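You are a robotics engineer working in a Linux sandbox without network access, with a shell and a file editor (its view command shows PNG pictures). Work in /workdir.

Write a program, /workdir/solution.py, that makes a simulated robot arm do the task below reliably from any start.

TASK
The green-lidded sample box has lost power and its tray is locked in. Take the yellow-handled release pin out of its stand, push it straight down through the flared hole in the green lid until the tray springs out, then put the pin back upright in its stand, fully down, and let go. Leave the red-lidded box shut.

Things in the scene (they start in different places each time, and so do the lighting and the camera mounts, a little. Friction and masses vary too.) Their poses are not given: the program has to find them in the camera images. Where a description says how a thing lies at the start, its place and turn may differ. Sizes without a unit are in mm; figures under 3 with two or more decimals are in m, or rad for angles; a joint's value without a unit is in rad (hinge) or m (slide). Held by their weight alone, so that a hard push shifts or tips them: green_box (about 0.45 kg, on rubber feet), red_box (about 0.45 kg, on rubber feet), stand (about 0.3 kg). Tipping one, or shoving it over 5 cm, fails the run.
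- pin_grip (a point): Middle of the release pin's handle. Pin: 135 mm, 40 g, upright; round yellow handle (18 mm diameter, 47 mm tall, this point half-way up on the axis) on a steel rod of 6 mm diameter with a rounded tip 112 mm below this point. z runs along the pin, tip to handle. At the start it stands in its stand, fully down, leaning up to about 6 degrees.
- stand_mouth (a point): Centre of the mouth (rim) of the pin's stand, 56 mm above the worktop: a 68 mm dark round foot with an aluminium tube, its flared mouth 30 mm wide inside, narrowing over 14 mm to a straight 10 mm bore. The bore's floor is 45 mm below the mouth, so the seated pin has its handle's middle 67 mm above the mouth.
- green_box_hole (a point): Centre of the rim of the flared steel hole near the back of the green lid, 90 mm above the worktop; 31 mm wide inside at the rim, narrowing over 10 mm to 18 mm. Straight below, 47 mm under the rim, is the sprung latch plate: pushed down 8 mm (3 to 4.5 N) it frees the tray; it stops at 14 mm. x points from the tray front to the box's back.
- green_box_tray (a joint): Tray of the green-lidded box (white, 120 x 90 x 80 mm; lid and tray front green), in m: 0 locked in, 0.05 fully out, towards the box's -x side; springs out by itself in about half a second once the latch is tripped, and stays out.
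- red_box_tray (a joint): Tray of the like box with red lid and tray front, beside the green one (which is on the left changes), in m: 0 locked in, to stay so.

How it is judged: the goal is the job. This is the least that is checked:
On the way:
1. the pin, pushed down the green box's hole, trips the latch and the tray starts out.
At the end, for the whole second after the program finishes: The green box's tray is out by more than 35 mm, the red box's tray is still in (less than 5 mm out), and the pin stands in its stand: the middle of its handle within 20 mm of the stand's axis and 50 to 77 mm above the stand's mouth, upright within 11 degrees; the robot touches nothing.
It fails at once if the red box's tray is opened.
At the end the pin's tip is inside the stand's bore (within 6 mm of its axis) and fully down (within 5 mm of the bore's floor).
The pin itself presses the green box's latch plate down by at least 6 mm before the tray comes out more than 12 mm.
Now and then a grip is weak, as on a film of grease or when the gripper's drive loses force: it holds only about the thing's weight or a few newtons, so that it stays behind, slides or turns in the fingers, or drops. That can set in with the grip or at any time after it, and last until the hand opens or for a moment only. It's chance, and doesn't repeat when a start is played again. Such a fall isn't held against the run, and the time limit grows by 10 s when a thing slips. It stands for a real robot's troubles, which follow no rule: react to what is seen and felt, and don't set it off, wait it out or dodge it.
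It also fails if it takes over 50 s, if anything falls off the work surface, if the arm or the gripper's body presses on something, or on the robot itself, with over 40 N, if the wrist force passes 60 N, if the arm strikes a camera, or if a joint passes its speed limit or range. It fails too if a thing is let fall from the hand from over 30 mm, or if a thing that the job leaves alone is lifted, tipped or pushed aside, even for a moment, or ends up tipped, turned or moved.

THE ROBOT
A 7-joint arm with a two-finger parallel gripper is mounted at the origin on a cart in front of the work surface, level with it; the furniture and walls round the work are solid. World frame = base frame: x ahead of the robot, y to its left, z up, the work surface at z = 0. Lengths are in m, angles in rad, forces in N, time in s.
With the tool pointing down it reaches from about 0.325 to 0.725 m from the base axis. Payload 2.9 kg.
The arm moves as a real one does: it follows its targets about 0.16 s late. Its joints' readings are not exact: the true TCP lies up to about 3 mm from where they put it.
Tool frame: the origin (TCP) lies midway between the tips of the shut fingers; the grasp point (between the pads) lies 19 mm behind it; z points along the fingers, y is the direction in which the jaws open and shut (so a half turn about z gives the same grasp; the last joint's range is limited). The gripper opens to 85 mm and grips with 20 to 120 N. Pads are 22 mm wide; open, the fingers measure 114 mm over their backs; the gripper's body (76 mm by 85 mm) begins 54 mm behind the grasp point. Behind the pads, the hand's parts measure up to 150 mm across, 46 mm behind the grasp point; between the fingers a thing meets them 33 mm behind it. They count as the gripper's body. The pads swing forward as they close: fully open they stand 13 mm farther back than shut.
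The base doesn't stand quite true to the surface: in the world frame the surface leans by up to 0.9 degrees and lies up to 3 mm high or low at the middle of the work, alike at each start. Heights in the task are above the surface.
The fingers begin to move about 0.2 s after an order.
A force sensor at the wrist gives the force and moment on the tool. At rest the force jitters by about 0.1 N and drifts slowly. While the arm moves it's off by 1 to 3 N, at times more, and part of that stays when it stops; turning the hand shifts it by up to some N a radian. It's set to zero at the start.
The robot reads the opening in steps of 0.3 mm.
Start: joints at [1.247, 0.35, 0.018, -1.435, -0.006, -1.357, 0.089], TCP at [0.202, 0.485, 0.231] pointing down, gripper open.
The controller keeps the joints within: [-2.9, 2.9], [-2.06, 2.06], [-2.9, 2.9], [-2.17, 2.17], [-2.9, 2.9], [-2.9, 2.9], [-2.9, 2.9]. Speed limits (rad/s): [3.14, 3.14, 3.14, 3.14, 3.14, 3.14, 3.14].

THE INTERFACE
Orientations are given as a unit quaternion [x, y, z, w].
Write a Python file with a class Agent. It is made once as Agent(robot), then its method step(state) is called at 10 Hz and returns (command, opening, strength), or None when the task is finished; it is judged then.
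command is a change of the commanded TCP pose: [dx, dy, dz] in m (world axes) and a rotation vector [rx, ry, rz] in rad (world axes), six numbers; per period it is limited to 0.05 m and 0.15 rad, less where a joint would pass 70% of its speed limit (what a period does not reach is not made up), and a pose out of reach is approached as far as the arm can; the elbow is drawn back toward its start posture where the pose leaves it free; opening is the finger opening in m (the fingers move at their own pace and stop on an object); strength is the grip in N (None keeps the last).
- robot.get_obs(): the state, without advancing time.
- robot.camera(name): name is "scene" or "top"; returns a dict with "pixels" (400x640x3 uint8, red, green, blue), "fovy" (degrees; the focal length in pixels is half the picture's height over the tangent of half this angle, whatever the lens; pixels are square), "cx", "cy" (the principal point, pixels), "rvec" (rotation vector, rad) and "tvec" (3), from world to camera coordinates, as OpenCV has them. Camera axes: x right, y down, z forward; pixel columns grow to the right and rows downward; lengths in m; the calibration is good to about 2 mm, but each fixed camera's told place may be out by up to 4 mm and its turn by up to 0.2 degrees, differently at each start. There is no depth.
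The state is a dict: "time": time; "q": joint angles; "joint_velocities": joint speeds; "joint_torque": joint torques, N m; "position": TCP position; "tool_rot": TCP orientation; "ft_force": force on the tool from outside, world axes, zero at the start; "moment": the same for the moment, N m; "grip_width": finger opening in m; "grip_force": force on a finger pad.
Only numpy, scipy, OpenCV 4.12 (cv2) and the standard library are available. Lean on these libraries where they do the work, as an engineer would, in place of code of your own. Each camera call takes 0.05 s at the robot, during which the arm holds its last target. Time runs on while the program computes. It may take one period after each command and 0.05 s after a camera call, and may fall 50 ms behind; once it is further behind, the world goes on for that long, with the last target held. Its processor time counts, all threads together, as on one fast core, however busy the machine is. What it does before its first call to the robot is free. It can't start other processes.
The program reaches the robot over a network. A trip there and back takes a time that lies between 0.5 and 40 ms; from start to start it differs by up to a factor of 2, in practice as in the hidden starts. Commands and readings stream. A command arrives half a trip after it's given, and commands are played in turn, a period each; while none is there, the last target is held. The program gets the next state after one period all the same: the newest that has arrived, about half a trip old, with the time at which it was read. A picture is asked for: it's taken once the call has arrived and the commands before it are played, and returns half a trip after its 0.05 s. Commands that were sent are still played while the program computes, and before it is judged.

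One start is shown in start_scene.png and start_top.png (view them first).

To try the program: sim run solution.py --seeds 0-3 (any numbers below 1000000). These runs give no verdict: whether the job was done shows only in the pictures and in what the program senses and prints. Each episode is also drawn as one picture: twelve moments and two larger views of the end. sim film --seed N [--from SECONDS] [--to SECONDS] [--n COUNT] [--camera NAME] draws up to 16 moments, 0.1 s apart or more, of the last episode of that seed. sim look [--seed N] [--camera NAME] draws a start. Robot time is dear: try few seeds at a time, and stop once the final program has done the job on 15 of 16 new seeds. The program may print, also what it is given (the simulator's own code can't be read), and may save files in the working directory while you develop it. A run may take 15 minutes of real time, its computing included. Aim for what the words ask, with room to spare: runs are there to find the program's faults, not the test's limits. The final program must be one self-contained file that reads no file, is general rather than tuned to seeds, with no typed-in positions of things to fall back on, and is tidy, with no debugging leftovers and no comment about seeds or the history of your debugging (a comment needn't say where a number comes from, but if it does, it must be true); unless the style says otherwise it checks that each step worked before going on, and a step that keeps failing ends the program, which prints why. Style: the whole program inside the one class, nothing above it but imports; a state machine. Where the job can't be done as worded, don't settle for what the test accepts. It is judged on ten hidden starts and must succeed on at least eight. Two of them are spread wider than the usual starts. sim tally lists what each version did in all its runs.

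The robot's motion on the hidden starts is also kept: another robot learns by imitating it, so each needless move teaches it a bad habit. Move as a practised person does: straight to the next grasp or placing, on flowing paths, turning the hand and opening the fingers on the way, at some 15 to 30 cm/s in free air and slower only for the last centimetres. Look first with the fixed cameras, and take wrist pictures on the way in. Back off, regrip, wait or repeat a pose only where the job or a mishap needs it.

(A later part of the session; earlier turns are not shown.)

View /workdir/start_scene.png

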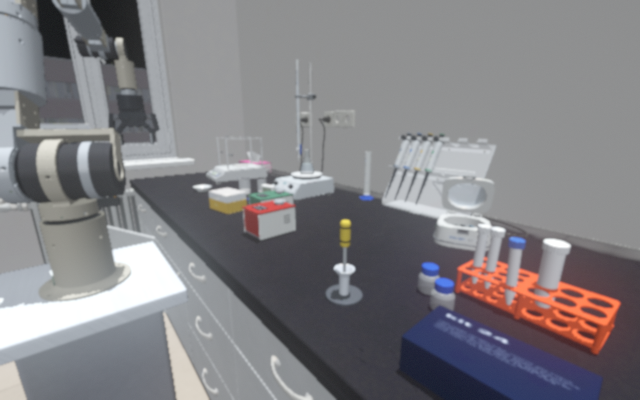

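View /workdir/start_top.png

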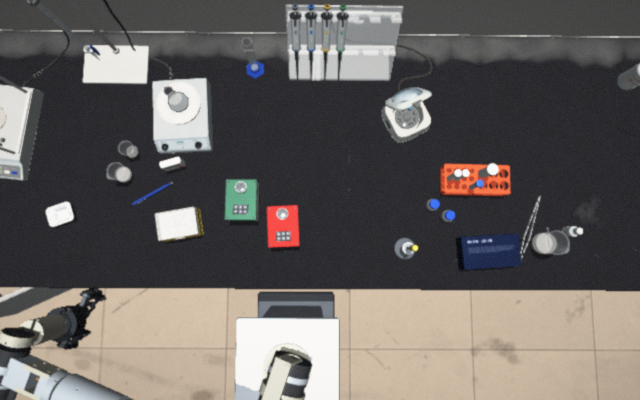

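```bash
cd /workdir; mkdir -p logs; { cat <<'E'
import pickle,cv2,numpy as np,glob,os
from scipy.spatial.transform import Rotation as Rot
E
sed -n '2,/^def fhole/p' per.py; cat <<'E'
def blob(m):
    n,l,st,c=cv2.connectedComponentsWithStats(m.astype(np.uint8));k=1+st[1:,4].argmax();return l==k,c[k]
class Agent:
    def __init__(s,robot):
        s.r=robot;s.g=s.run();s.log=[];s.pics=[];s.open=.085;s.tag=''
    def step(s,st):
        s.st=st
        c=next(s.g,None)
        s.log.append(dict(st,cmd=s.p.copy(),tag=s.tag))
        if c is None:
            pickle.dump((s.log,s.pics),open('/workdir/logs/e%03d.pkl'%len(os.listdir('/workdir/logs')),'wb'));return None
        return c,s.open,40
    def snap(s):
        s.pics.append((s.tag,s.st,s.r.camera('scene'),s.r.camera('top')))
    def go(s,p,R,T,lin=False):
        p0=s.p.copy();rv=(R*s.R.inv()).as_rotvec();n=int(T*10);u0=0
        for i in range(1,n+1):
            u=i/n
            if not lin:u=u*u*(3-2*u)
            d=(p-p0)*(u-u0);s.p=s.p+d
            yield np.r_[d,rv*(u-u0)];u0=u
        s.R=R
    def wait(s,n):
        for i in range(n): yield np.zeros(6)
    def run(s):
        s.p=s.st['position'].copy();s.R=Rot.from_quat(s.st['tool_rot'])
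        s.snap();sc=cam(s.pics[0][2]);t=cam(s.pics[0][3])
        m=yel(t['im'])>45;m[:,:280]=0;m[:100]=0;m[290:]=0;m&=t['im'][...,1]>.75*t['im'][...,0]
        _,c=blob(m);h=onz(t,c,.123)
        st,_=circle(t,np.r_[h[:2],.056],.019,.018,fstand)
        m=yel(sc['im'])>45;m[:,:280]=0;m&=sc['im'][...,1]>.75*sc['im'][...,0]
        _,c=blob(m);r=ray(sc,c);e=h-sc['eye'];hs=sc['eye']+r*(e[:2]@r[:2])/(r[:2]@r[:2]);off=(hs-h)*[.7,.7,0]
        l,c=blob((grn(t['im'])>25)&(t['im'][...,1]>t['im'][...,2]+10));c=onz(t,c,.08)
        p=patch(t,c,X,Y,100,100,.001);g=grn(p);m=(g>np.median(g[g>25])/2)
        l,_=blob(m);rect=cv2.minAreaRect(cv2.findNonZero(l.astype(np.uint8)))
        c=c+np.r_[(np.array(rect[0])-100)*.001,0];a=np.radians(rect[2]+(0 if rect[1][0]>rect[1][1] else 90));a=np.array([np.cos(a),np.sin(a),0]);a*=np.sign(a[0])
        hh,b=circle(t,c+a*.04+Z*.01,.018,.01,fhole)
        st=st+off;hh=hh+off;print(st,hh,off)
        x=np.r_[r[:2],0];x/=np.linalg.norm(x);R=Rot.from_matrix(np.c_[x,np.cross(-Z,x),-Z])
        at=lambda p,z:np.r_[p[:2],z]
        s.tag='app';s.open=.05
        yield from s.go(at(st,.18),R,3.5);yield from s.wait(4);s.snap()
        s.tag='down';yield from s.go(at(st,.104),R,1);yield from s.wait(4);s.snap()
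        s.tag='close';s.open=0;yield from s.wait(12);s.snap()
        s.tag='lift';yield from s.go(at(st,.21),R,1.2);yield from s.wait(4);s.snap()
        s.tag='carry';yield from s.go(at(hh,.2),R,2);yield from s.wait(4);s.snap()
        s.tag='in';yield from s.go(at(hh,.145),R,1.5);yield from s.wait(2);f0=s.st['ft_force'][2]
        s.tag='push'
        while s.p[2]>.112 and s.st['ft_force'][2]-f0<9: yield from s.go(s.p-Z*.001,R,.1)
        yield from s.wait(5);s.snap()
        s.tag='out';yield from s.go(at(hh,.21),R,1.2);s.snap()
        s.tag='back';yield from s.go(at(st,.17),R,2) if 0 else s.go(at(st,.2),R,2);yield from s.wait(3);s.snap()
        s.tag='seat';yield from s.go(at(st,.11),R,2);f0=s.st['ft_force'][2]
        while s.p[2]>.098 and s.st['ft_force'][2]-f0<5: yield from s.go(s.p-Z*.001,R,.1)
        yield from s.wait(3);s.tag='open';s.open=.05;yield from s.wait(7)
        yield from s.go(at(st,.19),R,1);yield from s.wait(3);s.snap()
E
} > exp1.py; sim run exp1.py --seeds 2; cat > lg.py <<'E'
import pickle,sys,numpy as np
np.set_printoptions(precision=1,suppress=True,linewidth=200,floatmode='fixed')
L=pickle.load(open(sys.argv[1],'rb'))[0]
for l in L: print('%.2f'%l['time'],l['tag'],l['cmd']*1e3,(l['position']-l['cmd'])*1e3,l['ft_force'],l['moment']*100,'%.1f %.1f'%(l['grip_width']*1e3,l['grip_force']))
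E
python3 lg.py logs/e000.pkl
```

```text
seed 2: ran (27.18 s)
  peaks (forces smoothed over 0.04 s; joint_speed as a share of its limit): {'wrist_N': 13.6, 'joint_speed': 0.3}
  printed:
    [ 0.54593581 -0.35301432  0.056     ] [0.55341711 0.15347832 0.09      ] [-0.00317925  0.00415587 -0.        ]
seed 2 drawn, picture: /workdir/pics/film_5_2.png
1 run
0.00 app [197.3 484.9 228.1] [-0.8  2.0  0.1] [0.0 0.0 0.0] [ 0.1  0.7 -0.4] 85.5 0.0
0.23 app [199.7 479.0 227.7] [-3.3  7.9  0.5] [-0.0 -0.2 -0.1] [-0.0  0.6 -0.2] 85.5 0.0
0.33 app [203.7 469.4 227.2] [-6.6 17.1  1.1] [-0.3  0.0 -0.9] [0.6 1.0 0.9] 85.5 0.0
0.43 app [209.1 456.5 226.5] [-8.2 27.0  3.4] [-0.1 -0.0 -0.4] [ 1.3 -1.2 -0.6] 75.4 0.0
0.53 app [215.8 440.4 225.5] [-10.2  34.4   4.5] [0.3 0.0 0.1] [2.0 0.6 0.4] 61.5 0.0
0.63 app [223.7 421.3 224.4] [-12.2  41.5   5.5] [-0.3  0.8 -0.2] [ 1.3  1.6 -0.4] 50.2 0.0
0.73 app [232.8 399.5 223.2] [-14.4  48.6   6.4] [ 0.2 -0.5 -0.0] [-0.5 -0.8 -0.5] 49.9 0.0
0.83 app [242.9 375.3 221.8] [-17.2  55.9   7.1] [ 0.0 -0.3  0.3] [-0.4  0.0 -0.2] 49.9 0.0
0.93 app [253.9 348.8 220.3] [-19.7  62.6   7.7] [-0.2 -0.4 -0.1] [1.1 0.5 0.3] 49.9 0.0
1.03 app [265.7 320.4 218.6] [-22.0  68.7   8.2] [ 0.3 -0.0  0.5] [ 1.5 -0.2 -0.3] 49.9 0.0
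1.13 app [278.3 290.1 216.9] [-24.1  74.1   8.6] [ 0.2 -0.8  0.8] [ 0.5 -1.1  0.4] 49.9 0.0
1.23 app [291.5 258.4 215.1] [-25.8  78.8   9.1] [-0.5 -0.6  0.3] [ 1.6 -0.9 -0.2] 49.9 0.0
1.33 app [305.3 225.3 213.2] [-27.3  83.0   9.4] [ 0.3 -0.8 -1.2] [ 1.0 -0.5  0.2] 49.9 0.0
1.43 app [319.5 191.2 211.2] [-28.6  86.5   9.7] [ 0.5 -0.4 -1.1] [ 0.1 -1.7  0.4] 49.9 0.0
1.53 app [334.0 156.3 209.2] [-29.7  89.5   9.8] [ 0.6  0.4 -1.4] [ 0.9 -1.0 -0.4] 49.9 0.0
1.63 app [348.8 120.8 207.2] [-30.5  91.7   9.9] [ 0.5 -0.4 -0.5] [ 0.5 -0.5 -1.4] 49.9 0.0
1.73 app [363.7  84.9 205.1] [-31.1  93.3  10.0] [ 0.1 -0.5 -0.4] [-1.2 -1.5 -0.9] 49.9 0.0
1.83 app [378.7  48.9 203.1] [-31.6  94.4  11.2] [ 0.9 -0.1  0.5] [ 0.1  0.8 -0.5] 49.9 0.0
1.93 app [393.6  13.1 201.0] [-34.4  93.8   9.6] [-1.3 -0.2 -0.7] [ 0.4 -1.2 -0.6] 49.9 0.0
2.03 app [408.4 -22.4 199.0] [-36.3  93.5   9.0] [ 0.1  0.3 -0.2] [-1.5 -2.1  0.6] 49.9 0.0
2.13 app [422.9 -57.4 197.0] [-36.2  93.3   9.1] [ 0.2  0.2 -0.4] [-1.6 -0.8  0.2] 49.9 0.0
2.23 app [437.1 -91.5 195.0] [-35.8  92.3   9.3] [-0.3  0.4 -0.4] [-1.0 -0.5  0.5] 49.9 0.0
2.33 app [ 450.9 -124.5  193.1] [-34.4  90.6   9.4] [ 0.6  0.1 -0.6] [-0.9  0.4  1.2] 49.9 0.0
2.43 app [ 464.1 -156.3  191.3] [-32.6  87.9   9.6] [-0.4  0.1  0.1] [ 1.6 -2.0  0.9] 49.9 0.0
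2.53 app [ 476.6 -186.5  189.6] [-32.0  82.4  10.0] [ 0.1 -0.5  0.4] [-2.3 -2.0  0.1] 49.9 0.0
2.63 app [ 488.5 -215.0  187.9] [-30.9  77.2  10.1] [ 0.2 -1.2  0.2] [ 0.3 -0.5  0.6] 49.9 0.0
2.73 app [ 499.5 -241.4  186.4] [-29.3  72.3  10.1] [ 1.1  0.3 -1.3] [-0.4 -0.9  0.3] 49.9 0.0
2.83 app [ 509.6 -265.7  185.0] [-27.4  66.7   9.9] [-0.6  0.3 -1.0] [-1.1 -1.1 -1.2] 49.9 0.0
2.93 app [ 518.6 -287.4  183.8] [-25.4  60.1   9.6] [ 0.0  0.5 -0.3] [-2.8 -3.1 -0.1] 49.9 0.0
3.03 app [ 526.6 -306.5  182.7] [-23.5  52.1   9.3] [ 0.7 -0.6  0.5] [-1.4 -2.3  1.7] 49.9 0.0
3.13 app [ 533.3 -322.6  181.7] [-21.5  43.6   8.8] [ 0.2 -1.0  0.4] [-6.5  0.2 -2.9] 49.9 0.0
3.23 app [ 538.7 -335.6  181.0] [-17.6  37.1   8.1] [ 0.6 -1.7 -0.3] [-1.9 -2.9  0.6] 49.9 0.0
3.33 app [ 542.6 -345.1  180.5] [-14.5  28.2   7.6] [ 0.9 -1.2  0.1] [-2.9 -2.2  0.3] 49.9 0.0
3.43 app [ 545.1 -351.0  180.1] [-11.0  18.8   7.0] [ 0.1 -0.2  0.1] [-2.4 -1.2 -0.7] 49.9 0.0
3.53 app [ 545.9 -353.0  180.0] [-7.2  8.9  6.4] [ 1.1 -0.5  0.2] [-3.0 -1.9 -1.4] 49.9 0.0
3.63 app [ 545.9 -353.0  180.0] [-3.6  0.4  5.8] [ 0.1 -1.1  0.2] [-4.9 -0.1 -1.0] 49.9 0.0
3.73 app [ 545.9 -353.0  180.0] [ 0.2 -2.8  4.9] [ 0.2 -0.8 -0.1] [-0.8 -1.2 -1.1] 49.9 0.0
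3.83 app [ 545.9 -353.0  180.0] [ 2.7 -3.1  4.1] [-0.0 -0.2  0.3] [-1.0 -2.8 -0.3] 49.9 0.0
3.93 app [ 545.9 -353.0  180.0] [ 4.2 -2.7  3.5] [ 0.4 -0.2  0.5] [-0.5 -3.0 -0.6] 49.9 0.0
4.03 down [ 545.9 -353.0  177.9] [ 5.2 -2.3  4.8] [ 0.5 -0.4  0.0] [-0.1 -1.9  0.5] 49.9 0.0
4.27 down [ 545.9 -353.0  172.1] [ 6.2 -2.3  9.3] [ 0.4 -0.3  0.3] [-1.2 -2.3 -1.2] 49.9 0.0
4.37 down [ 545.9 -353.0  163.6] [ 6.3 -2.3 16.4] [ 0.2 -0.3  0.4] [-1.3 -2.1 -0.6] 49.9 0.0
4.47 down [ 545.9 -353.0  153.2] [ 6.0 -2.4 23.3] [0.2 0.2 0.6] [-1.1 -1.5 -0.1] 49.9 0.0
4.57 down [ 545.9 -353.0  142.0] [ 5.8 -2.4 28.6] [0.7 0.0 0.2] [-2.2 -1.9  0.5] 49.9 0.0
4.67 down [ 545.9 -353.0  130.8] [ 5.8 -2.4 32.6] [ 0.4 -0.2  0.6] [-0.3 -2.2 -0.6] 49.9 0.0
4.77 down [ 545.9 -353.0  120.4] [ 6.0 -2.5 35.2] [ 0.6 -0.1 -0.0] [ 0.8 -2.7  0.1] 49.9 0.0
4.87 down [ 545.9 -353.0  111.9] [ 6.1 -2.7 33.9] [ 0.4 -0.3  0.2] [-1.1  0.0 -1.7] 49.9 0.0
4.97 down [ 545.9 -353.0  106.1] [ 5.9 -2.5 27.7] [-0.4 -0.6 -0.2] [-0.3 -0.5 -0.7] 49.9 0.0
5.07 down [ 545.9 -353.0  104.0] [ 5.7 -2.3 19.2] [ 0.1 -0.4 -0.6] [-0.8 -1.3 -1.0] 49.9 0.0
5.17 down [ 545.9 -353.0  104.0] [ 5.5 -2.3 11.1] [ 0.0 -0.6 -0.5] [-0.1 -2.4 -0.1] 49.9 0.0
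5.27 down [ 545.9 -353.0  104.0] [ 5.5 -2.3  6.4] [ 0.3 -0.4 -0.2] [-0.5 -1.1 -0.8] 49.9 0.0
5.37 down [ 545.9 -353.0  104.0] [ 5.5 -2.3  4.4] [-0.1 -0.1 -0.0] [-0.9  0.3 -0.5] 49.9 0.0
5.47 down [ 545.9 -353.0  104.0] [ 5.5 -2.3  3.1] [-0.0 -0.3  0.1] [-1.0 -1.0  1.1] 49.9 0.0
5.57 close [ 545.9 -353.0  104.0] [ 5.3 -2.2  2.0] [-0.1 -0.1  0.2] [-0.9 -1.7 -1.0] 49.9 0.0
5.81 close [ 545.9 -353.0  104.0] [ 5.1 -2.1  0.6] [ 0.1 -0.3  0.3] [-0.4 -1.6 -0.8] 49.9 0.0
5.91 close [ 545.9 -353.0  104.0] [ 5.0 -2.1  0.0] [ 0.2 -0.4  0.4] [-1.1 -2.1 -0.2] 49.9 0.0
6.01 close [ 545.9 -353.0  104.0] [ 5.0 -2.0  0.4] [ 0.0 -0.3  0.1] [-2.4 -2.3 -0.3] 39.2 0.0
6.11 close [ 545.9 -353.0  104.0] [ 5.3 -2.2  1.5] [ 0.2 -0.2  0.1] [-1.1 -0.9 -0.2] 24.4 0.0
6.21 close [ 545.9 -353.0  104.0] [ 5.3 -2.2  2.2] [ 0.2 -0.2 -0.3] [-0.4 -0.4  0.0] 16.9 39.4
6.31 close [ 545.9 -353.0  104.0] [ 5.3 -2.1  2.5] [ 0.3 -0.3 -0.5] [-1.1 -1.5  0.1] 16.9 39.4
6.41 close [ 545.9 -353.0  104.0] [ 5.5 -2.3  2.8] [ 0.3 -0.5 -0.5] [ 0.4 -0.4  0.0] 16.9 39.4
6.51 close [ 545.9 -353.0  104.0] [ 5.5 -2.3  2.9] [ 0.2 -0.4 -0.4] [-0.9 -1.9  1.1] 16.9 39.4
6.61 close [ 545.9 -353.0  104.0] [ 5.5 -2.3  3.0] [ 0.2 -0.4 -0.6] [-0.6 -0.3 -0.2] 16.9 39.4
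6.71 close [ 545.9 -353.0  104.0] [ 5.5 -2.3  3.0] [ 0.3 -0.4 -0.5] [-0.4 -0.7 -0.5] 16.9 39.4
6.81 close [ 545.9 -353.0  104.0] [ 5.5 -2.3  3.1] [ 0.3 -0.5 -0.5] [-0.4  0.1 -1.1] 16.9 39.4
6.91 lift [ 545.9 -353.0  106.1] [ 5.5 -2.3  1.0] [ 0.2 -0.4 -0.5] [-0.2 -1.8  0.1] 16.9 39.4
7.14 lift [ 545.9 -353.0  111.9] [ 5.5 -2.3 -4.7] [ 0.5 -0.3 -0.4] [ 1.1 -0.1  0.3] 16.9 39.4
7.24 lift [ 545.9 -353.0  120.6] [  5.9  -2.4 -12.5] [ 0.1 -0.5 -0.4] [ 0.8 -0.8 -0.8] 16.9 39.4
7.34 lift [ 545.9 -353.0  131.5] [  4.3  -1.6 -21.2] [-0.4 -0.2 -1.0] [-1.2 -1.8  0.9] 16.9 39.4
7.44 lift [ 545.9 -353.0  143.9] [  3.9  -1.2 -27.3] [ 0.2 -0.6 -0.7] [ 0.6 -0.6 -0.3] 16.9 39.5
7.54 lift [ 545.9 -353.0  157.0] [  4.6  -1.8 -30.1] [ 0.2 -0.3 -0.6] [ 0.2 -1.4 -0.9] 16.9 39.5
7.64 lift [ 545.9 -353.0  170.1] [  5.1  -2.1 -31.5] [ 0.4 -0.5 -0.4] [ 0.4 -2.3 -0.1] 16.9 39.5
7.74 lift [ 545.9 -353.0  182.5] [  5.4  -2.2 -31.2] [ 0.3 -0.4 -0.9] [-0.1 -0.4  0.9] 16.9 39.5
7.84 lift [ 545.9 -353.0  193.4] [  5.6  -2.3 -29.2] [-0.5 -1.3 -1.0] [-0.9 -0.6 -0.9] 16.9 39.5
7.94 lift [ 545.9 -353.0  202.1] [  5.7  -2.4 -25.2] [-0.3 -0.5 -0.4] [ 0.6 -0.2  0.1] 16.9 39.5
8.04 lift [ 545.9 -353.0  207.9] [  5.7  -2.4 -19.4] [ 0.1  0.3 -0.2] [-1.1 -1.1 -0.3] 16.9 39.5
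8.14 lift [ 545.9 -353.0  210.0] [  5.7  -2.4 -11.6] [ 0.1 -0.3  0.1] [-0.7 -2.0  0.2] 16.9 39.5
8.24 lift [ 545.9 -353.0  210.0] [ 5.7 -2.4 -4.1] [ 0.1 -0.1 -0.3] [-0.5 -2.0 -0.7] 16.9 39.5
8.34 lift [ 545.9 -353.0  210.0] [ 5.6 -2.4  0.2] [ 0.2 -0.3 -0.2] [-0.8 -1.0 -1.1] 16.9 39.5
8.44 lift [ 545.9 -353.0  210.0] [ 5.5 -2.3  2.0] [ 0.6 -0.6 -0.5] [ 0.6 -1.3  0.1] 16.9 39.5
8.54 lift [ 545.9 -353.0  210.0] [ 5.4 -2.2  2.5] [ 0.5 -0.3 -0.5] [-0.4 -1.7 -0.1] 16.9 39.5
8.64 carry [ 546.0 -349.3  209.9] [ 5.4 -5.9  2.8] [ 0.5 -0.6 -0.6] [-0.3 -2.4  0.6] 16.9 39.5
8.88 carry [ 546.1 -338.8  209.7] [  5.5 -16.5   3.6] [ 0.4 -0.5 -0.8] [ 0.0  0.0 -0.5] 16.9 39.5
8.98 carry [ 546.4 -322.2  209.4] [  5.3 -32.6   5.7] [ 0.4 -1.2 -0.2] [-6.8 -0.8  0.4] 16.9 39.5
9.08 carry [ 546.7 -300.3  209.0] [  4.7 -48.2   5.9] [ 0.3 -1.2 -0.7] [-5.2 -0.4  0.3] 16.9 39.5
9.18 carry [ 547.1 -273.9  208.4] [  4.9 -61.1   5.4] [ 0.8 -0.7 -1.2] [-2.4 -1.0  0.2] 16.9 39.5
9.28 carry [ 547.6 -243.6  207.8] [  5.1 -73.3   5.8] [ 0.4 -1.5 -0.4] [-4.4  0.1 -1.1] 16.9 39.5
9.38 carry [ 548.0 -210.3  207.2] [  5.4 -83.5   6.4] [-0.0 -0.9 -0.1] [-4.9 -1.7 -0.6] 16.9 39.5
9.48 carry [ 548.6 -174.7  206.5] [  5.7 -91.6   6.8] [ 0.1 -0.5 -0.9] [-2.6 -1.4 -0.8] 16.9 39.5
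9.58 carry [ 549.1 -137.6  205.7] [  6.1 -97.6   7.1] [ 0.9 -1.2 -1.1] [-2.6 -2.1  0.2] 16.9 39.5
9.68 carry [549.7 -99.8 205.0] [   6.3 -101.7    7.3] [ 1.1 -1.2 -0.9] [-1.2 -2.1 -1.8] 16.9 39.5
9.78 carry [550.2 -61.9 204.3] [   6.0 -104.7    7.5] [-0.4 -1.2 -0.7] [-0.4 -0.5 -0.5] 16.9 39.5
9.88 carry [550.8 -24.8 203.5] [   5.7 -105.3    7.6] [ 0.2 -0.5 -1.0] [ 0.2 -0.5 -1.1] 16.9 39.4
9.98 carry [551.3  10.8 202.8] [   5.9 -102.4    7.4] [-0.2 -0.4  0.2] [1.7 0.1 0.4] 16.9 39.4
10.08 carry [551.8  44.1 202.2] [  6.0 -97.3   7.2] [-0.1 -0.8 -0.3] [-0.8 -1.8 -1.6] 16.9 39.4
10.18 carry [552.2  74.3 201.6] [  6.0 -89.7   7.2] [-0.4 -1.2 -0.9] [-1.2 -0.5 -0.5] 16.9 39.5
10.28 carry [552.6 100.8 201.0] [  5.8 -78.3   7.0] [ 0.5  0.9 -0.8] [14.3 -1.0  0.5] 16.9 39.5
10.38 carry [553.0 122.7 200.6] [  4.3 -69.2   7.6] [-0.1 -0.1 -0.3] [-1.0 -2.5 -0.9] 16.9 39.5
10.48 carry [553.2 139.3 200.3] [  3.3 -56.8   7.9] [-0.3  0.2 -0.7] [ 2.4  0.1 -0.6] 16.9 39.5
10.58 carry [553.4 149.8 200.1] [  3.3 -42.5   7.9] [ 0.7  0.2 -0.5] [ 1.9  0.5 -1.1] 16.9 39.5
10.68 carry [553.4 153.5 200.0] [  3.1 -26.2   7.6] [ 0.5  0.7 -0.9] [ 4.8 -1.2 -0.8] 16.9 39.5
10.78 carry [553.4 153.5 200.0] [  3.3 -12.0   7.1] [ 0.1  0.4 -0.3] [ 6.8 -0.2  1.1] 16.9 39.5
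10.88 carry [553.4 153.5 200.0] [ 4.0 -5.0  5.6] [-0.2 -0.3 -0.4] [ 3.3 -1.2 -1.4] 16.9 39.5
10.98 carry [553.4 153.5 200.0] [ 4.5 -1.8  4.4] [ 0.4 -0.2 -0.5] [ 0.5 -0.7 -1.0] 16.9 39.5
11.08 carry [553.4 153.5 200.0] [ 5.0 -1.3  3.8] [ 0.2 -0.3 -0.3] [ 0.6 -0.1 -0.3] 16.9 39.5
11.18 in [553.4 153.5 199.3] [ 5.6 -2.5  4.2] [ 0.3 -0.4 -0.4] [-3.0 -1.2 -0.1] 16.9 39.5
11.43 in [553.4 153.5 197.3] [ 5.8 -3.0  5.9] [ 0.1 -0.3 -0.1] [-1.0 -1.4 -0.6] 16.9 39.5
11.53 in [553.4 153.5 194.3] [ 5.5 -2.9  8.6] [ 0.2 -0.4 -0.4] [-0.5 -0.2 -0.1] 16.9 39.5
11.62 in [553.4 153.5 190.4] [ 5.4 -2.8 11.7] [ 0.1 -0.3 -0.7] [-0.9 -0.4  0.5] 16.9 39.5
11.72 in [553.4 153.5 185.7] [ 7.0 -2.1 15.3] [ 0.3 -0.2  0.2] [ 0.9 -0.4  1.3] 16.9 39.5
11.82 in [553.4 153.5 180.6] [ 7.1 -1.9 17.1] [ 0.3 -0.7 -0.0] [-0.5 -1.1  0.2] 16.9 39.5
11.93 in [553.4 153.5 175.2] [ 6.5 -2.0 17.6] [ 0.3 -0.4 -0.0] [-1.9 -0.7 -0.0] 16.9 39.5
12.03 in [553.4 153.5 169.8] [ 6.1 -2.1 17.9] [ 0.3 -0.4 -0.5] [-1.9 -0.8  0.8] 16.9 39.5
12.12 in [553.4 153.5 164.4] [ 5.9 -2.2 17.9] [ 0.5 -0.3 -1.0] [-0.0 -0.6 -0.3] 16.9 39.5
12.22 in [553.4 153.5 159.3] [ 5.7 -2.2 17.4] [ 0.9 -0.7 -0.4] [ 0.7 -1.6 -0.1] 16.9 39.5
12.32 in [553.4 153.5 154.6] [ 5.7 -2.2 16.6] [ 0.4 -0.4 -0.3] [-1.8 -0.5 -0.6] 16.9 39.5
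12.43 in [553.4 153.5 150.7] [ 5.6 -2.2 15.3] [ 0.2 -0.0 -0.3] [ 0.4 -2.8 -1.5] 16.9 39.5
12.53 in [553.4 153.5 147.7] [ 5.5 -2.3 13.4] [ 0.5 -0.8 -0.6] [ 0.6 -2.1  1.1] 16.9 39.5
12.62 in [553.4 153.5 145.7] [ 5.5 -2.2 11.1] [-0.0 -0.8 -0.3] [ 1.1 -2.0  0.2] 16.9 39.5
12.72 in [553.4 153.5 145.0] [ 5.5 -2.3  8.2] [ 0.7 -0.6 -0.2] [-0.6 -0.1 -0.5] 16.9 39.5
12.82 in [553.4 153.5 145.0] [ 5.5 -2.3  5.6] [ 0.1 -0.1 -0.2] [ 0.2 -1.9 -0.2] 16.9 39.5
12.93 in [553.4 153.5 145.0] [ 5.5 -2.3  4.1] [ 0.0 -0.4 -0.4] [-0.9 -0.3  0.2] 16.9 39.5
13.03 push [553.4 153.5 144.0] [ 5.5 -2.3  4.5] [ 0.2 -0.3 -0.2] [-0.4 -1.4  1.4] 16.9 39.5
13.12 push [553.4 153.5 143.0] [ 5.6 -2.3  5.2] [ 0.2 -0.3 -0.3] [ 0.5 -0.2 -1.3] 16.9 39.5
13.22 push [553.4 153.5 142.0] [ 5.8 -2.2  5.8] [ 0.5 -0.3 -0.2] [ 0.7 -3.4 -0.6] 16.9 39.5
13.32 push [553.4 153.5 141.0] [ 5.5 -2.3  5.7] [ 0.2 -0.2 -0.4] [-0.6 -0.7  0.8] 16.9 39.5
13.43 push [553.4 153.5 140.0] [ 5.5 -2.3  5.7] [ 0.1 -0.5 -0.3] [-0.6 -1.3  0.3] 16.9 39.5
13.53 push [553.4 153.5 139.0] [ 5.5 -2.3  5.7] [ 0.2 -0.3 -0.3] [ 0.5 -0.7 -0.4] 16.9 39.5
13.62 push [553.4 153.5 138.0] [ 5.5 -2.3  5.8] [ 0.2 -0.5 -0.3] [-0.1 -2.0  0.5] 16.9 39.5
13.72 push [553.4 153.5 137.0] [ 5.5 -2.3  5.8] [ 0.2 -0.3 -0.6] [-1.7 -0.7 -0.2] 16.9 39.5
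13.82 push [553.4 153.5 136.0] [ 5.5 -2.3  5.7] [ 0.4 -0.6 -0.6] [ 1.4 -0.8 -0.4] 16.9 39.5
13.93 push [553.4 153.5 135.0] [ 5.5 -2.3  5.7] [ 0.6 -0.2 -0.4] [0.9 0.1 0.1] 16.9 39.5
14.03 push [553.4 153.5 134.0] [ 5.5 -2.3  5.8] [ 0.2 -0.4 -0.6] [ 0.0 -2.1 -0.5] 16.9 39.5
14.12 push [553.4 153.5 133.0] [ 5.5 -2.3  5.7] [ 0.4 -0.3 -0.6] [ 0.7 -1.1 -1.2] 16.9 39.5
14.22 push [553.4 153.5 132.0] [ 5.5 -2.3  5.8] [ 0.3 -0.3 -0.5] [-0.4 -1.4 -0.2] 16.9 39.5
14.32 push [553.4 153.5 131.0] [ 5.5 -2.3  5.8] [0.4 0.0 0.0] [-0.4  1.2  0.7] 16.9 39.5
14.43 push [553.4 153.5 130.0] [ 5.7 -2.3  6.4] [-0.2 -0.2  3.7] [-0.3 16.5  0.1] 16.9 39.9
14.53 push [553.4 153.5 129.0] [ 5.9 -2.2  7.0] [-1.0  0.1  6.9] [ 1.9 37.2 -0.4] 16.9 40.3
14.62 push [553.4 153.5 128.0] [ 6.0 -2.2  7.3] [-1.1  0.1  7.9] [ 1.7 39.0 -0.0] 16.9 40.4
14.72 push [553.4 153.5 127.0] [ 5.9 -2.2  7.3] [-1.0 -0.0  7.9] [ 0.3 41.6 -1.0] 16.9 40.4
14.82 push [553.4 153.5 126.0] [ 5.9 -2.2  7.3] [-1.3 -0.1  7.6] [-1.0 42.1 -1.2] 16.9 40.4
14.93 push [553.4 153.5 125.0] [ 5.9 -2.2  7.3] [-1.4 -0.0  7.7] [-0.9 40.7 -1.3] 16.9 40.4
15.03 push [553.4 153.5 124.0] [ 5.9 -2.2  7.3] [-1.4 -0.1  7.7] [-0.8 40.3 -2.0] 16.9 40.4
15.12 push [553.4 153.5 123.0] [ 5.9 -2.2  7.3] [-1.4  0.1  7.6] [-2.2 37.8 -1.1] 16.9 40.4
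15.22 push [553.4 153.5 122.0] [ 5.9 -2.3  7.1] [-1.0 -0.1  6.4] [-2.7 33.4 -1.9] 16.9 40.3
15.32 push [553.4 153.5 121.0] [ 5.9 -2.3  6.7] [-0.5 -0.0  3.9] [-5.0 13.0  0.2] 16.9 39.9
15.43 push [553.4 153.5 120.0] [ 5.8 -2.3  6.3] [ 0.1 -0.2  4.0] [-4.3  7.8  0.8] 16.9 39.9
15.53 push [553.4 153.5 119.0] [ 6.0 -2.5  6.2] [ 0.2 -0.5  4.2] [-7.7 -1.4 -0.2] 16.9 39.9
15.62 push [553.4 153.5 118.0] [ 6.0 -2.5  6.1] [ 0.3 -0.2  4.5] [-4.8 -7.2  0.0] 16.9 39.9
15.72 push [553.4 153.5 117.0] [ 6.0 -2.5  6.0] [ 0.6 -0.6  4.5] [-11.4 -11.7  -1.7] 16.9 40.0
15.82 push [553.4 153.5 116.0] [ 6.0 -2.5  6.0] [ 0.5 -0.4  5.8] [-14.8 -13.8  -0.7] 16.9 40.1
15.93 push [553.4 153.5 116.0] [ 6.1 -2.4  5.7] [ 0.1 -0.2  9.1] [-10.8   2.1   0.4] 16.9 40.4
16.02 push [553.4 153.5 116.0] [ 6.3 -2.4  5.4] [-0.5 -0.3 11.8] [-11.3  16.0  -0.0] 16.9 40.8
16.12 push [553.4 153.5 116.0] [ 6.4 -2.4  5.3] [-0.7 -0.2 12.8] [-9.8 24.2  0.7] 16.9 40.9
16.23 push [553.4 153.5 116.0] [ 6.5 -2.4  5.4] [-0.8 -0.4 13.4] [-15.7  23.2  -0.4] 16.9 40.9
16.32 push [553.4 153.5 116.0] [ 6.5 -2.4  5.3] [-0.6 -0.3 13.5] [-15.4  24.4  -0.1] 16.9 40.9
16.43 out [553.4 153.5 117.8] [ 6.4 -2.4  3.4] [-0.6 -0.3 13.7] [-14.9  25.4  -0.7] 16.9 40.9
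16.66 out [553.4 153.5 123.0] [ 6.4 -2.4 -1.7] [-0.4 -0.2 13.8] [-16.3  22.2  -0.9] 16.9 40.9
16.76 out [553.4 153.5 130.7] [ 6.4 -2.4 -9.4] [-0.6 -0.4 13.7] [-16.3  20.6   0.1] 16.9 40.9
16.86 out [553.4 153.5 140.4] [  6.0  -2.6 -19.0] [ 0.4 -0.4 11.7] [-6.9 -9.3  1.6] 16.9 40.9
16.96 out [553.4 153.5 151.4] [  4.7  -2.8 -28.4] [1.6 0.2 3.2] [  8.5 -37.2   1.1] 16.9 40.0
17.06 out [553.4 153.5 163.0] [  3.7  -3.0 -32.2] [1.1 0.4 2.6] [  5.8 -17.2  -0.2] 16.9 39.8
17.16 out [553.4 153.5 174.6] [  3.6  -3.2 -32.5] [-0.8 -0.4 -0.4] [-0.8 -1.8  0.3] 16.9 39.5
17.26 out [553.4 153.5 185.6] [  3.9  -2.7 -30.8] [ 0.3  0.1 -0.6] [ 0.0 -0.5  0.5] 16.9 39.5
17.36 out [553.4 153.5 195.3] [  4.5  -1.6 -27.5] [ 0.1  0.7 -0.4] [ 0.9 -0.7 -1.3] 16.9 39.5
17.46 out [553.4 153.5 203.0] [  4.9  -1.5 -23.1] [ 0.2 -0.3 -1.2] [ 0.3 -0.4 -0.2] 16.9 39.5
17.56 out [553.4 153.5 208.2] [  5.2  -1.6 -17.5] [ 0.6 -0.1 -0.1] [-1.5 -0.9 -0.1] 16.9 39.5
17.66 out [553.4 153.5 210.0] [  5.3  -1.6 -10.3] [-0.2 -0.5 -0.2] [-0.6  0.6  0.3] 16.9 39.5
17.76 back [553.4 149.8 209.9] [ 5.4  2.0 -3.5] [ 0.0 -0.5 -0.7] [ 0.1 -0.7  0.7] 16.9 39.5
18.00 back [553.2 139.3 209.7] [ 5.3 12.4  2.5] [ 0.2 -0.1 -0.4] [ 1.6 -1.3 -0.5] 16.9 39.5
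18.10 back [553.0 122.7 209.4] [ 6.0 27.1  3.6] [ 0.2  0.4 -0.7] [ 2.6 -0.7 -0.5] 16.9 39.5
18.20 back [552.6 100.8 209.0] [ 7.6 43.7  6.0] [0.7 0.5 0.2] [ 6.4 -2.6 -0.1] 16.9 39.5
18.30 back [552.2  74.3 208.4] [ 7.9 56.1  6.2] [ 0.2  0.7 -0.1] [ 5.5 -0.3 -0.1] 16.9 39.5
18.40 back [551.8  44.1 207.8] [ 8.1 67.1  6.0] [ 0.2 -0.1 -0.7] [ 3.7 -1.5 -0.7] 16.9 39.5
18.50 back [551.3  10.8 207.2] [ 8.5 77.3  6.3] [ 0.8  1.4 -0.9] [ 4.7 -0.5 -0.5] 16.9 39.5
18.60 back [550.8 -24.8 206.5] [ 8.8 85.5  6.5] [ 0.3 -0.0 -0.9] [ 3.0 -1.3  0.4] 16.9 39.5
18.70 back [550.2 -61.9 205.7] [ 9.1 91.6  6.8] [ 0.3 -0.4  0.3] [ 0.5 -0.4 -0.9] 16.9 39.5
18.80 back [549.7 -99.8 205.0] [ 9.3 95.8  6.9] [ 0.9  0.5 -0.3] [ 2.3 -1.1  0.2] 16.9 39.5
18.90 back [ 549.1 -137.6  204.3] [ 7.9 97.8  8.0] [ 0.6 -0.1 -1.0] [ 2.1 -1.8  0.7] 16.9 39.5
19.00 back [ 548.6 -174.7  203.5] [ 6.2 98.0  8.3] [ 0.9  0.2 -1.9] [-0.8 -3.3 -1.2] 16.9 39.5
19.10 back [ 548.0 -210.3  202.8] [ 6.6 96.2  8.7] [ 0.7 -0.7 -0.6] [-0.7  0.1  1.3] 16.9 39.5
19.20 back [ 547.6 -243.6  202.2] [ 6.4 92.3  8.7] [-0.6 -1.0 -0.4] [-0.5 -0.6 -0.9] 16.9 39.5
19.30 back [ 547.1 -273.9  201.6] [ 6.2 86.2  8.7] [ 0.5 -0.5 -0.4] [-0.0 -0.7  0.8] 16.9 39.5
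19.40 back [ 546.7 -300.3  201.0] [ 5.1 76.8  8.7] [-0.3 -0.4 -0.9] [-2.9 -1.2 -0.5] 16.9 39.5
19.50 back [ 546.4 -322.2  200.6] [ 3.5 64.5  8.6] [ 0.9 -0.6 -1.0] [-1.7 -2.1 -1.6] 16.9 39.5
19.60 back [ 546.1 -338.8  200.3] [ 1.2 49.7  8.3] [-0.6 -2.3 -0.7] [-8.8  4.8 -0.3] 16.9 39.5
19.70 back [ 546.0 -349.3  200.1] [ 1.5 37.0  7.9] [ 0.1 -0.6 -0.6] [-3.4 -2.5  0.8] 16.9 39.5
19.80 back [ 545.9 -353.0  200.0] [ 0.5 20.3  7.6] [ 0.1 -0.9 -0.2] [-4.6 -0.9 -0.1] 16.9 39.5
19.90 back [ 545.9 -353.0  200.0] [0.0 5.7 7.2] [-0.8 -0.6 -0.5] [-7.8  1.1 -0.4] 16.9 39.5
20.00 back [ 545.9 -353.0  200.0] [ 1.3 -1.2  6.0] [ 0.0 -1.1 -0.6] [-3.0 -1.7 -0.9] 16.9 39.5
20.10 back [ 545.9 -353.0  200.0] [ 3.1 -2.6  4.8] [ 0.0 -0.5 -0.7] [-0.5 -2.4 -0.8] 16.9 39.5
20.20 seat [ 545.9 -353.0  199.3] [ 4.4 -2.4  4.7] [ 0.1 -0.1 -0.6] [ 0.0 -1.9 -0.5] 16.9 39.5
20.43 seat [ 545.9 -353.0  197.5] [ 5.6 -1.8  5.8] [ 0.1 -0.3 -0.5] [-1.2 -3.0 -0.9] 16.9 39.5
20.53 seat [ 545.9 -353.0  194.5] [ 5.7 -1.9  8.6] [ 0.2 -0.3 -0.7] [-1.1 -1.6 -0.7] 16.9 39.5
20.63 seat [ 545.9 -353.0  190.6] [ 6.0 -2.2 12.5] [-0.3  0.2 -0.6] [ 0.6  1.1 -0.5] 16.9 39.5
20.73 seat [ 545.9 -353.0  185.9] [ 6.8 -2.9 15.7] [ 0.1 -0.3 -0.3] [-1.8 -1.4 -0.9] 16.9 39.5
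20.83 seat [ 545.9 -353.0  180.6] [ 6.3 -2.6 16.8] [-0.2 -0.3 -0.4] [-1.8 -1.4 -1.3] 16.9 39.5
20.93 seat [ 545.9 -353.0  174.6] [ 6.0 -2.5 18.0] [ 0.3 -0.2 -0.1] [ 0.3 -1.1 -0.3] 16.9 39.5
21.03 seat [ 545.9 -353.0  168.3] [ 5.8 -2.4 19.1] [ 0.3  0.3 -0.1] [ 0.8 -2.1 -0.6] 16.9 39.5
21.13 seat [ 545.9 -353.0  161.7] [ 5.7 -2.4 20.0] [-0.0 -0.5 -0.3] [-2.7 -1.9 -1.0] 16.9 39.5
21.23 seat [ 545.9 -353.0  155.0] [ 5.6 -2.4 20.6] [-0.3  0.4 -0.5] [-0.1 -1.1  0.9] 16.9 39.5
21.33 seat [ 545.9 -353.0  148.3] [ 5.6 -2.3 21.0] [0.0 0.1 0.1] [-0.5 -3.0  0.8] 16.9 39.5
21.43 seat [ 545.9 -353.0  141.7] [ 5.5 -2.3 20.9] [ 0.4 -0.5 -0.4] [-2.0 -1.8  1.2] 16.9 39.5
21.53 seat [ 545.9 -353.0  135.4] [ 5.5 -2.3 20.6] [ 0.3 -0.3 -0.4] [-2.0 -0.3  0.5] 16.9 39.5
21.63 seat [ 545.9 -353.0  129.4] [ 5.5 -2.3 19.9] [-0.2 -0.2 -0.4] [ 0.1 -2.3 -1.1] 16.9 39.5
21.73 seat [ 545.9 -353.0  124.1] [ 5.5 -2.3 18.8] [-0.0 -0.3  0.2] [-0.1 -2.6 -1.1] 16.9 39.5
21.83 seat [ 545.9 -353.0  119.4] [ 5.5 -2.3 17.4] [ 0.7 -1.0 -0.6] [-0.7 -0.6  0.4] 16.9 39.5
21.93 seat [ 545.9 -353.0  115.5] [ 5.5 -2.3 15.6] [ 0.4 -0.8 -0.3] [-0.5 -1.2 -0.5] 16.9 39.5
22.03 seat [ 545.9 -353.0  112.5] [ 5.5 -2.3 13.4] [ 0.4 -0.7 -0.2] [-0.9 -1.2 -2.0] 16.9 39.5
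22.13 seat [ 545.9 -353.0  110.7] [ 5.5 -2.3 10.9] [ 0.2 -0.4  0.1] [-1.7 -1.0 -2.1] 16.9 39.5
22.23 seat [ 545.9 -353.0  110.0] [ 5.5 -2.3  8.0] [ 0.3 -0.4 -0.4] [-1.3 -2.1  0.9] 16.9 39.5
22.33 seat [ 545.9 -353.0  109.0] [ 5.5 -2.3  6.5] [ 0.3 -0.3 -0.3] [-1.2 -1.4 -0.6] 16.9 39.5
22.43 seat [ 545.9 -353.0  108.0] [ 5.5 -2.3  6.0] [ 0.1 -0.6 -0.4] [-0.9 -1.7 -0.2] 16.9 39.5
22.53 seat [ 545.9 -353.0  107.0] [ 5.6 -2.3  5.9] [ 0.2 -0.7 -0.5] [-0.5 -0.2 -0.9] 16.9 39.5
22.63 seat [ 545.9 -353.0  106.0] [ 5.5 -2.3  5.8] [ 0.1 -0.5 -0.3] [-0.8 -1.5 -1.2] 16.9 39.5
22.73 seat [ 545.9 -353.0  105.0] [ 5.5 -2.3  5.8] [ 0.1 -0.5 -0.2] [-0.2 -2.8  0.0] 16.9 39.5
22.83 seat [ 545.9 -353.0  104.0] [ 5.5 -2.3  5.8] [-0.1 -0.3 -0.4] [ 0.2 -1.0 -0.7] 16.9 39.5
22.93 seat [ 545.9 -353.0  103.0] [ 5.5 -2.3  5.8] [ 0.2 -0.5 -0.3] [-0.6 -1.1 -1.8] 16.9 39.5
23.03 seat [ 545.9 -353.0  102.0] [ 5.5 -2.3  5.8] [ 0.1 -0.4 -0.2] [-1.7 -2.3 -0.4] 16.9 39.5
23.13 seat [ 545.9 -353.0  101.0] [ 5.5 -2.3  5.8] [-0.1 -0.4  0.1] [-0.3 -0.9  0.6] 16.9 39.5
23.23 seat [ 545.9 -353.0  100.0] [ 5.5 -2.3  5.8] [ 0.2 -0.2  0.9] [ 2.0 -0.4 -0.4] 16.9 39.5
23.33 seat [ 545.9 -353.0   99.0] [ 5.6 -2.4  6.5] [-0.4  0.5  4.3] [17.2 14.6 -0.8] 16.9 40.0
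23.43 seat [ 545.9 -353.0   99.0] [ 5.8 -2.6  6.2] [-0.7  0.8  7.9] [29.1 26.3 -0.1] 16.9 40.4
23.53 seat [ 545.9 -353.0   99.0] [ 5.9 -2.7  6.1] [-1.1  1.0 10.5] [40.7 38.1 -1.8] 16.9 40.7
23.63 seat [ 545.9 -353.0   99.0] [ 6.0 -2.8  6.0] [-1.5  1.2 12.0] [40.0 45.2 -3.0] 16.9 40.9
23.73 open [ 545.9 -353.0   99.0] [ 6.1 -2.7  6.0] [-1.5  1.4 12.8] [42.3 51.0 -2.0] 16.9 41.1
23.83 open [ 545.9 -353.0   99.0] [ 6.1 -2.7  5.9] [-1.7  1.4 13.4] [43.7 51.7 -2.0] 16.9 41.1
23.93 open [ 545.9 -353.0   99.0] [ 6.2 -2.7  5.9] [-1.8  1.4 13.9] [46.8 53.8 -1.9] 16.9 41.2
24.03 open [ 545.9 -353.0   99.0] [ 6.4 -2.5  3.1] [ 0.1 -0.3 -0.9] [ 1.1 -1.7  0.1] 27.6 0.0
24.13 open [ 545.9 -353.0   99.0] [ 5.4 -2.5  2.8] [ 0.4 -0.5  0.5] [-1.3 -1.7 -1.7] 42.8 0.0
24.23 open [ 545.9 -353.0   99.0] [ 5.5 -2.2  2.8] [ 0.5 -0.3  0.5] [-0.4 -2.7 -1.0] 49.9 0.0
24.33 open [ 545.9 -353.0   99.0] [ 5.6 -2.3  2.8] [ 0.2 -0.6  0.5] [-2.3 -1.2 -0.4] 49.9 0.0
24.43 open [ 545.9 -353.0  101.5] [ 5.6 -2.4  0.2] [ 0.3 -0.4  0.3] [-0.4 -0.8 -0.6] 49.9 0.0
24.53 open [ 545.9 -353.0  108.5] [ 5.7 -2.4 -6.7] [ 0.3 -0.4  0.4] [-2.3  0.1  0.9] 49.9 0.0
24.63 open [ 545.9 -353.0  118.7] [  5.5  -2.2 -16.9] [ 0.7 -0.7  0.2] [-1.6 -4.7 -0.3] 49.9 0.0
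24.73 open [ 545.9 -353.0  131.0] [  2.8  -0.6 -29.2] [-0.1 -0.5 -1.4] [-0.3 -0.1 -0.4] 49.9 0.0
24.83 open [ 545.9 -353.0  144.5] [  3.1  -0.6 -34.9] [ 0.0  0.4 -0.5] [-0.1 -1.2  1.3] 49.9 0.0
24.93 open [ 545.9 -353.0  158.0] [  4.3  -1.6 -35.1] [ 0.0  0.1 -0.3] [-2.5 -1.6  0.2] 49.9 0.0
25.03 open [ 545.9 -353.0  170.3] [  5.0  -2.0 -33.4] [-0.1  0.2 -0.5] [-0.8 -1.0 -0.0] 49.9 0.0
25.13 open [ 545.9 -353.0  180.5] [  5.4  -2.2 -29.5] [ 0.3 -0.1 -0.1] [-0.6  0.7 -1.2] 49.9 0.0
25.23 open [ 545.9 -353.0  187.5] [  5.6  -2.3 -23.2] [ 0.7 -0.4  0.2] [-1.6 -1.1 -0.5] 49.9 0.0
25.33 open [ 545.9 -353.0  190.0] [  5.7  -2.4 -14.3] [-0.3 -0.8 -0.5] [-1.5 -2.3  0.2] 49.9 0.0
25.43 open [ 545.9 -353.0  190.0] [ 5.7 -2.4 -5.5] [-0.0 -0.2  0.3] [-1.8  0.5  0.4] 49.9 0.0
25.53 open [ 545.9 -353.0  190.0] [ 5.6 -2.4 -0.3] [-0.0 -0.5  0.7] [-1.5 -2.5  0.4] 49.9 0.0
25.63 open [ 545.9 -353.0  190.0] [ 5.5 -2.3  1.8] [ 0.2 -0.4  0.3] [ 0.1 -0.3  0.2] 49.9 0.0
25.73 open [ 545.9 -353.0  190.0] [ 5.4 -2.2  2.4] [ 0.1 -0.4  0.1] [-2.0 -1.4 -0.6] 49.9 0.0
```

View /workdir/pics/film_5_2.png

```bash
cd /workdir; cat > v3.py <<'E'
from per import *
import sys
from scipy.spatial.transform import Rotation as Rot
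L,P=pickle.load(open(sys.argv[1],'rb'))
ims=[];tops=[]
for tag,st,sc,tp in P[1:]:
    v=cam(sc);R=Rot.from_quat(st['tool_rot']).as_matrix();p=st['position']
    a=np.cross(p-v['eye'],Z);a/=np.linalg.norm(a)
    im=patch(v,p,a,-Z,160,260,.0005).clip(0,255).astype(np.uint8);cv2.drawMarker(im,(160,260),(255,0,0));cv2.putText(im,tag,(5,20),0,.7,(255,0,255),2);ims.append(im)
    tops.append(tp['pixels'][80:330,150:471])
while len(ims)%5: ims.append(ims[0]*0);tops.append(tops[0]*0)
cv2.imwrite('pics/a.png',np.vstack([np.hstack(ims[i:i+5]) for i in range(0,len(ims),5)])[...,::-1])
cv2.imwrite('pics/b.png',np.vstack([np.hstack(tops[i:i+5]) for i in range(0,len(ims),5)])[...,::-1])
E
python3 v3.py logs/e000.pkl
```

View /workdir/pics/a.png

View /workdir/pics/b.png

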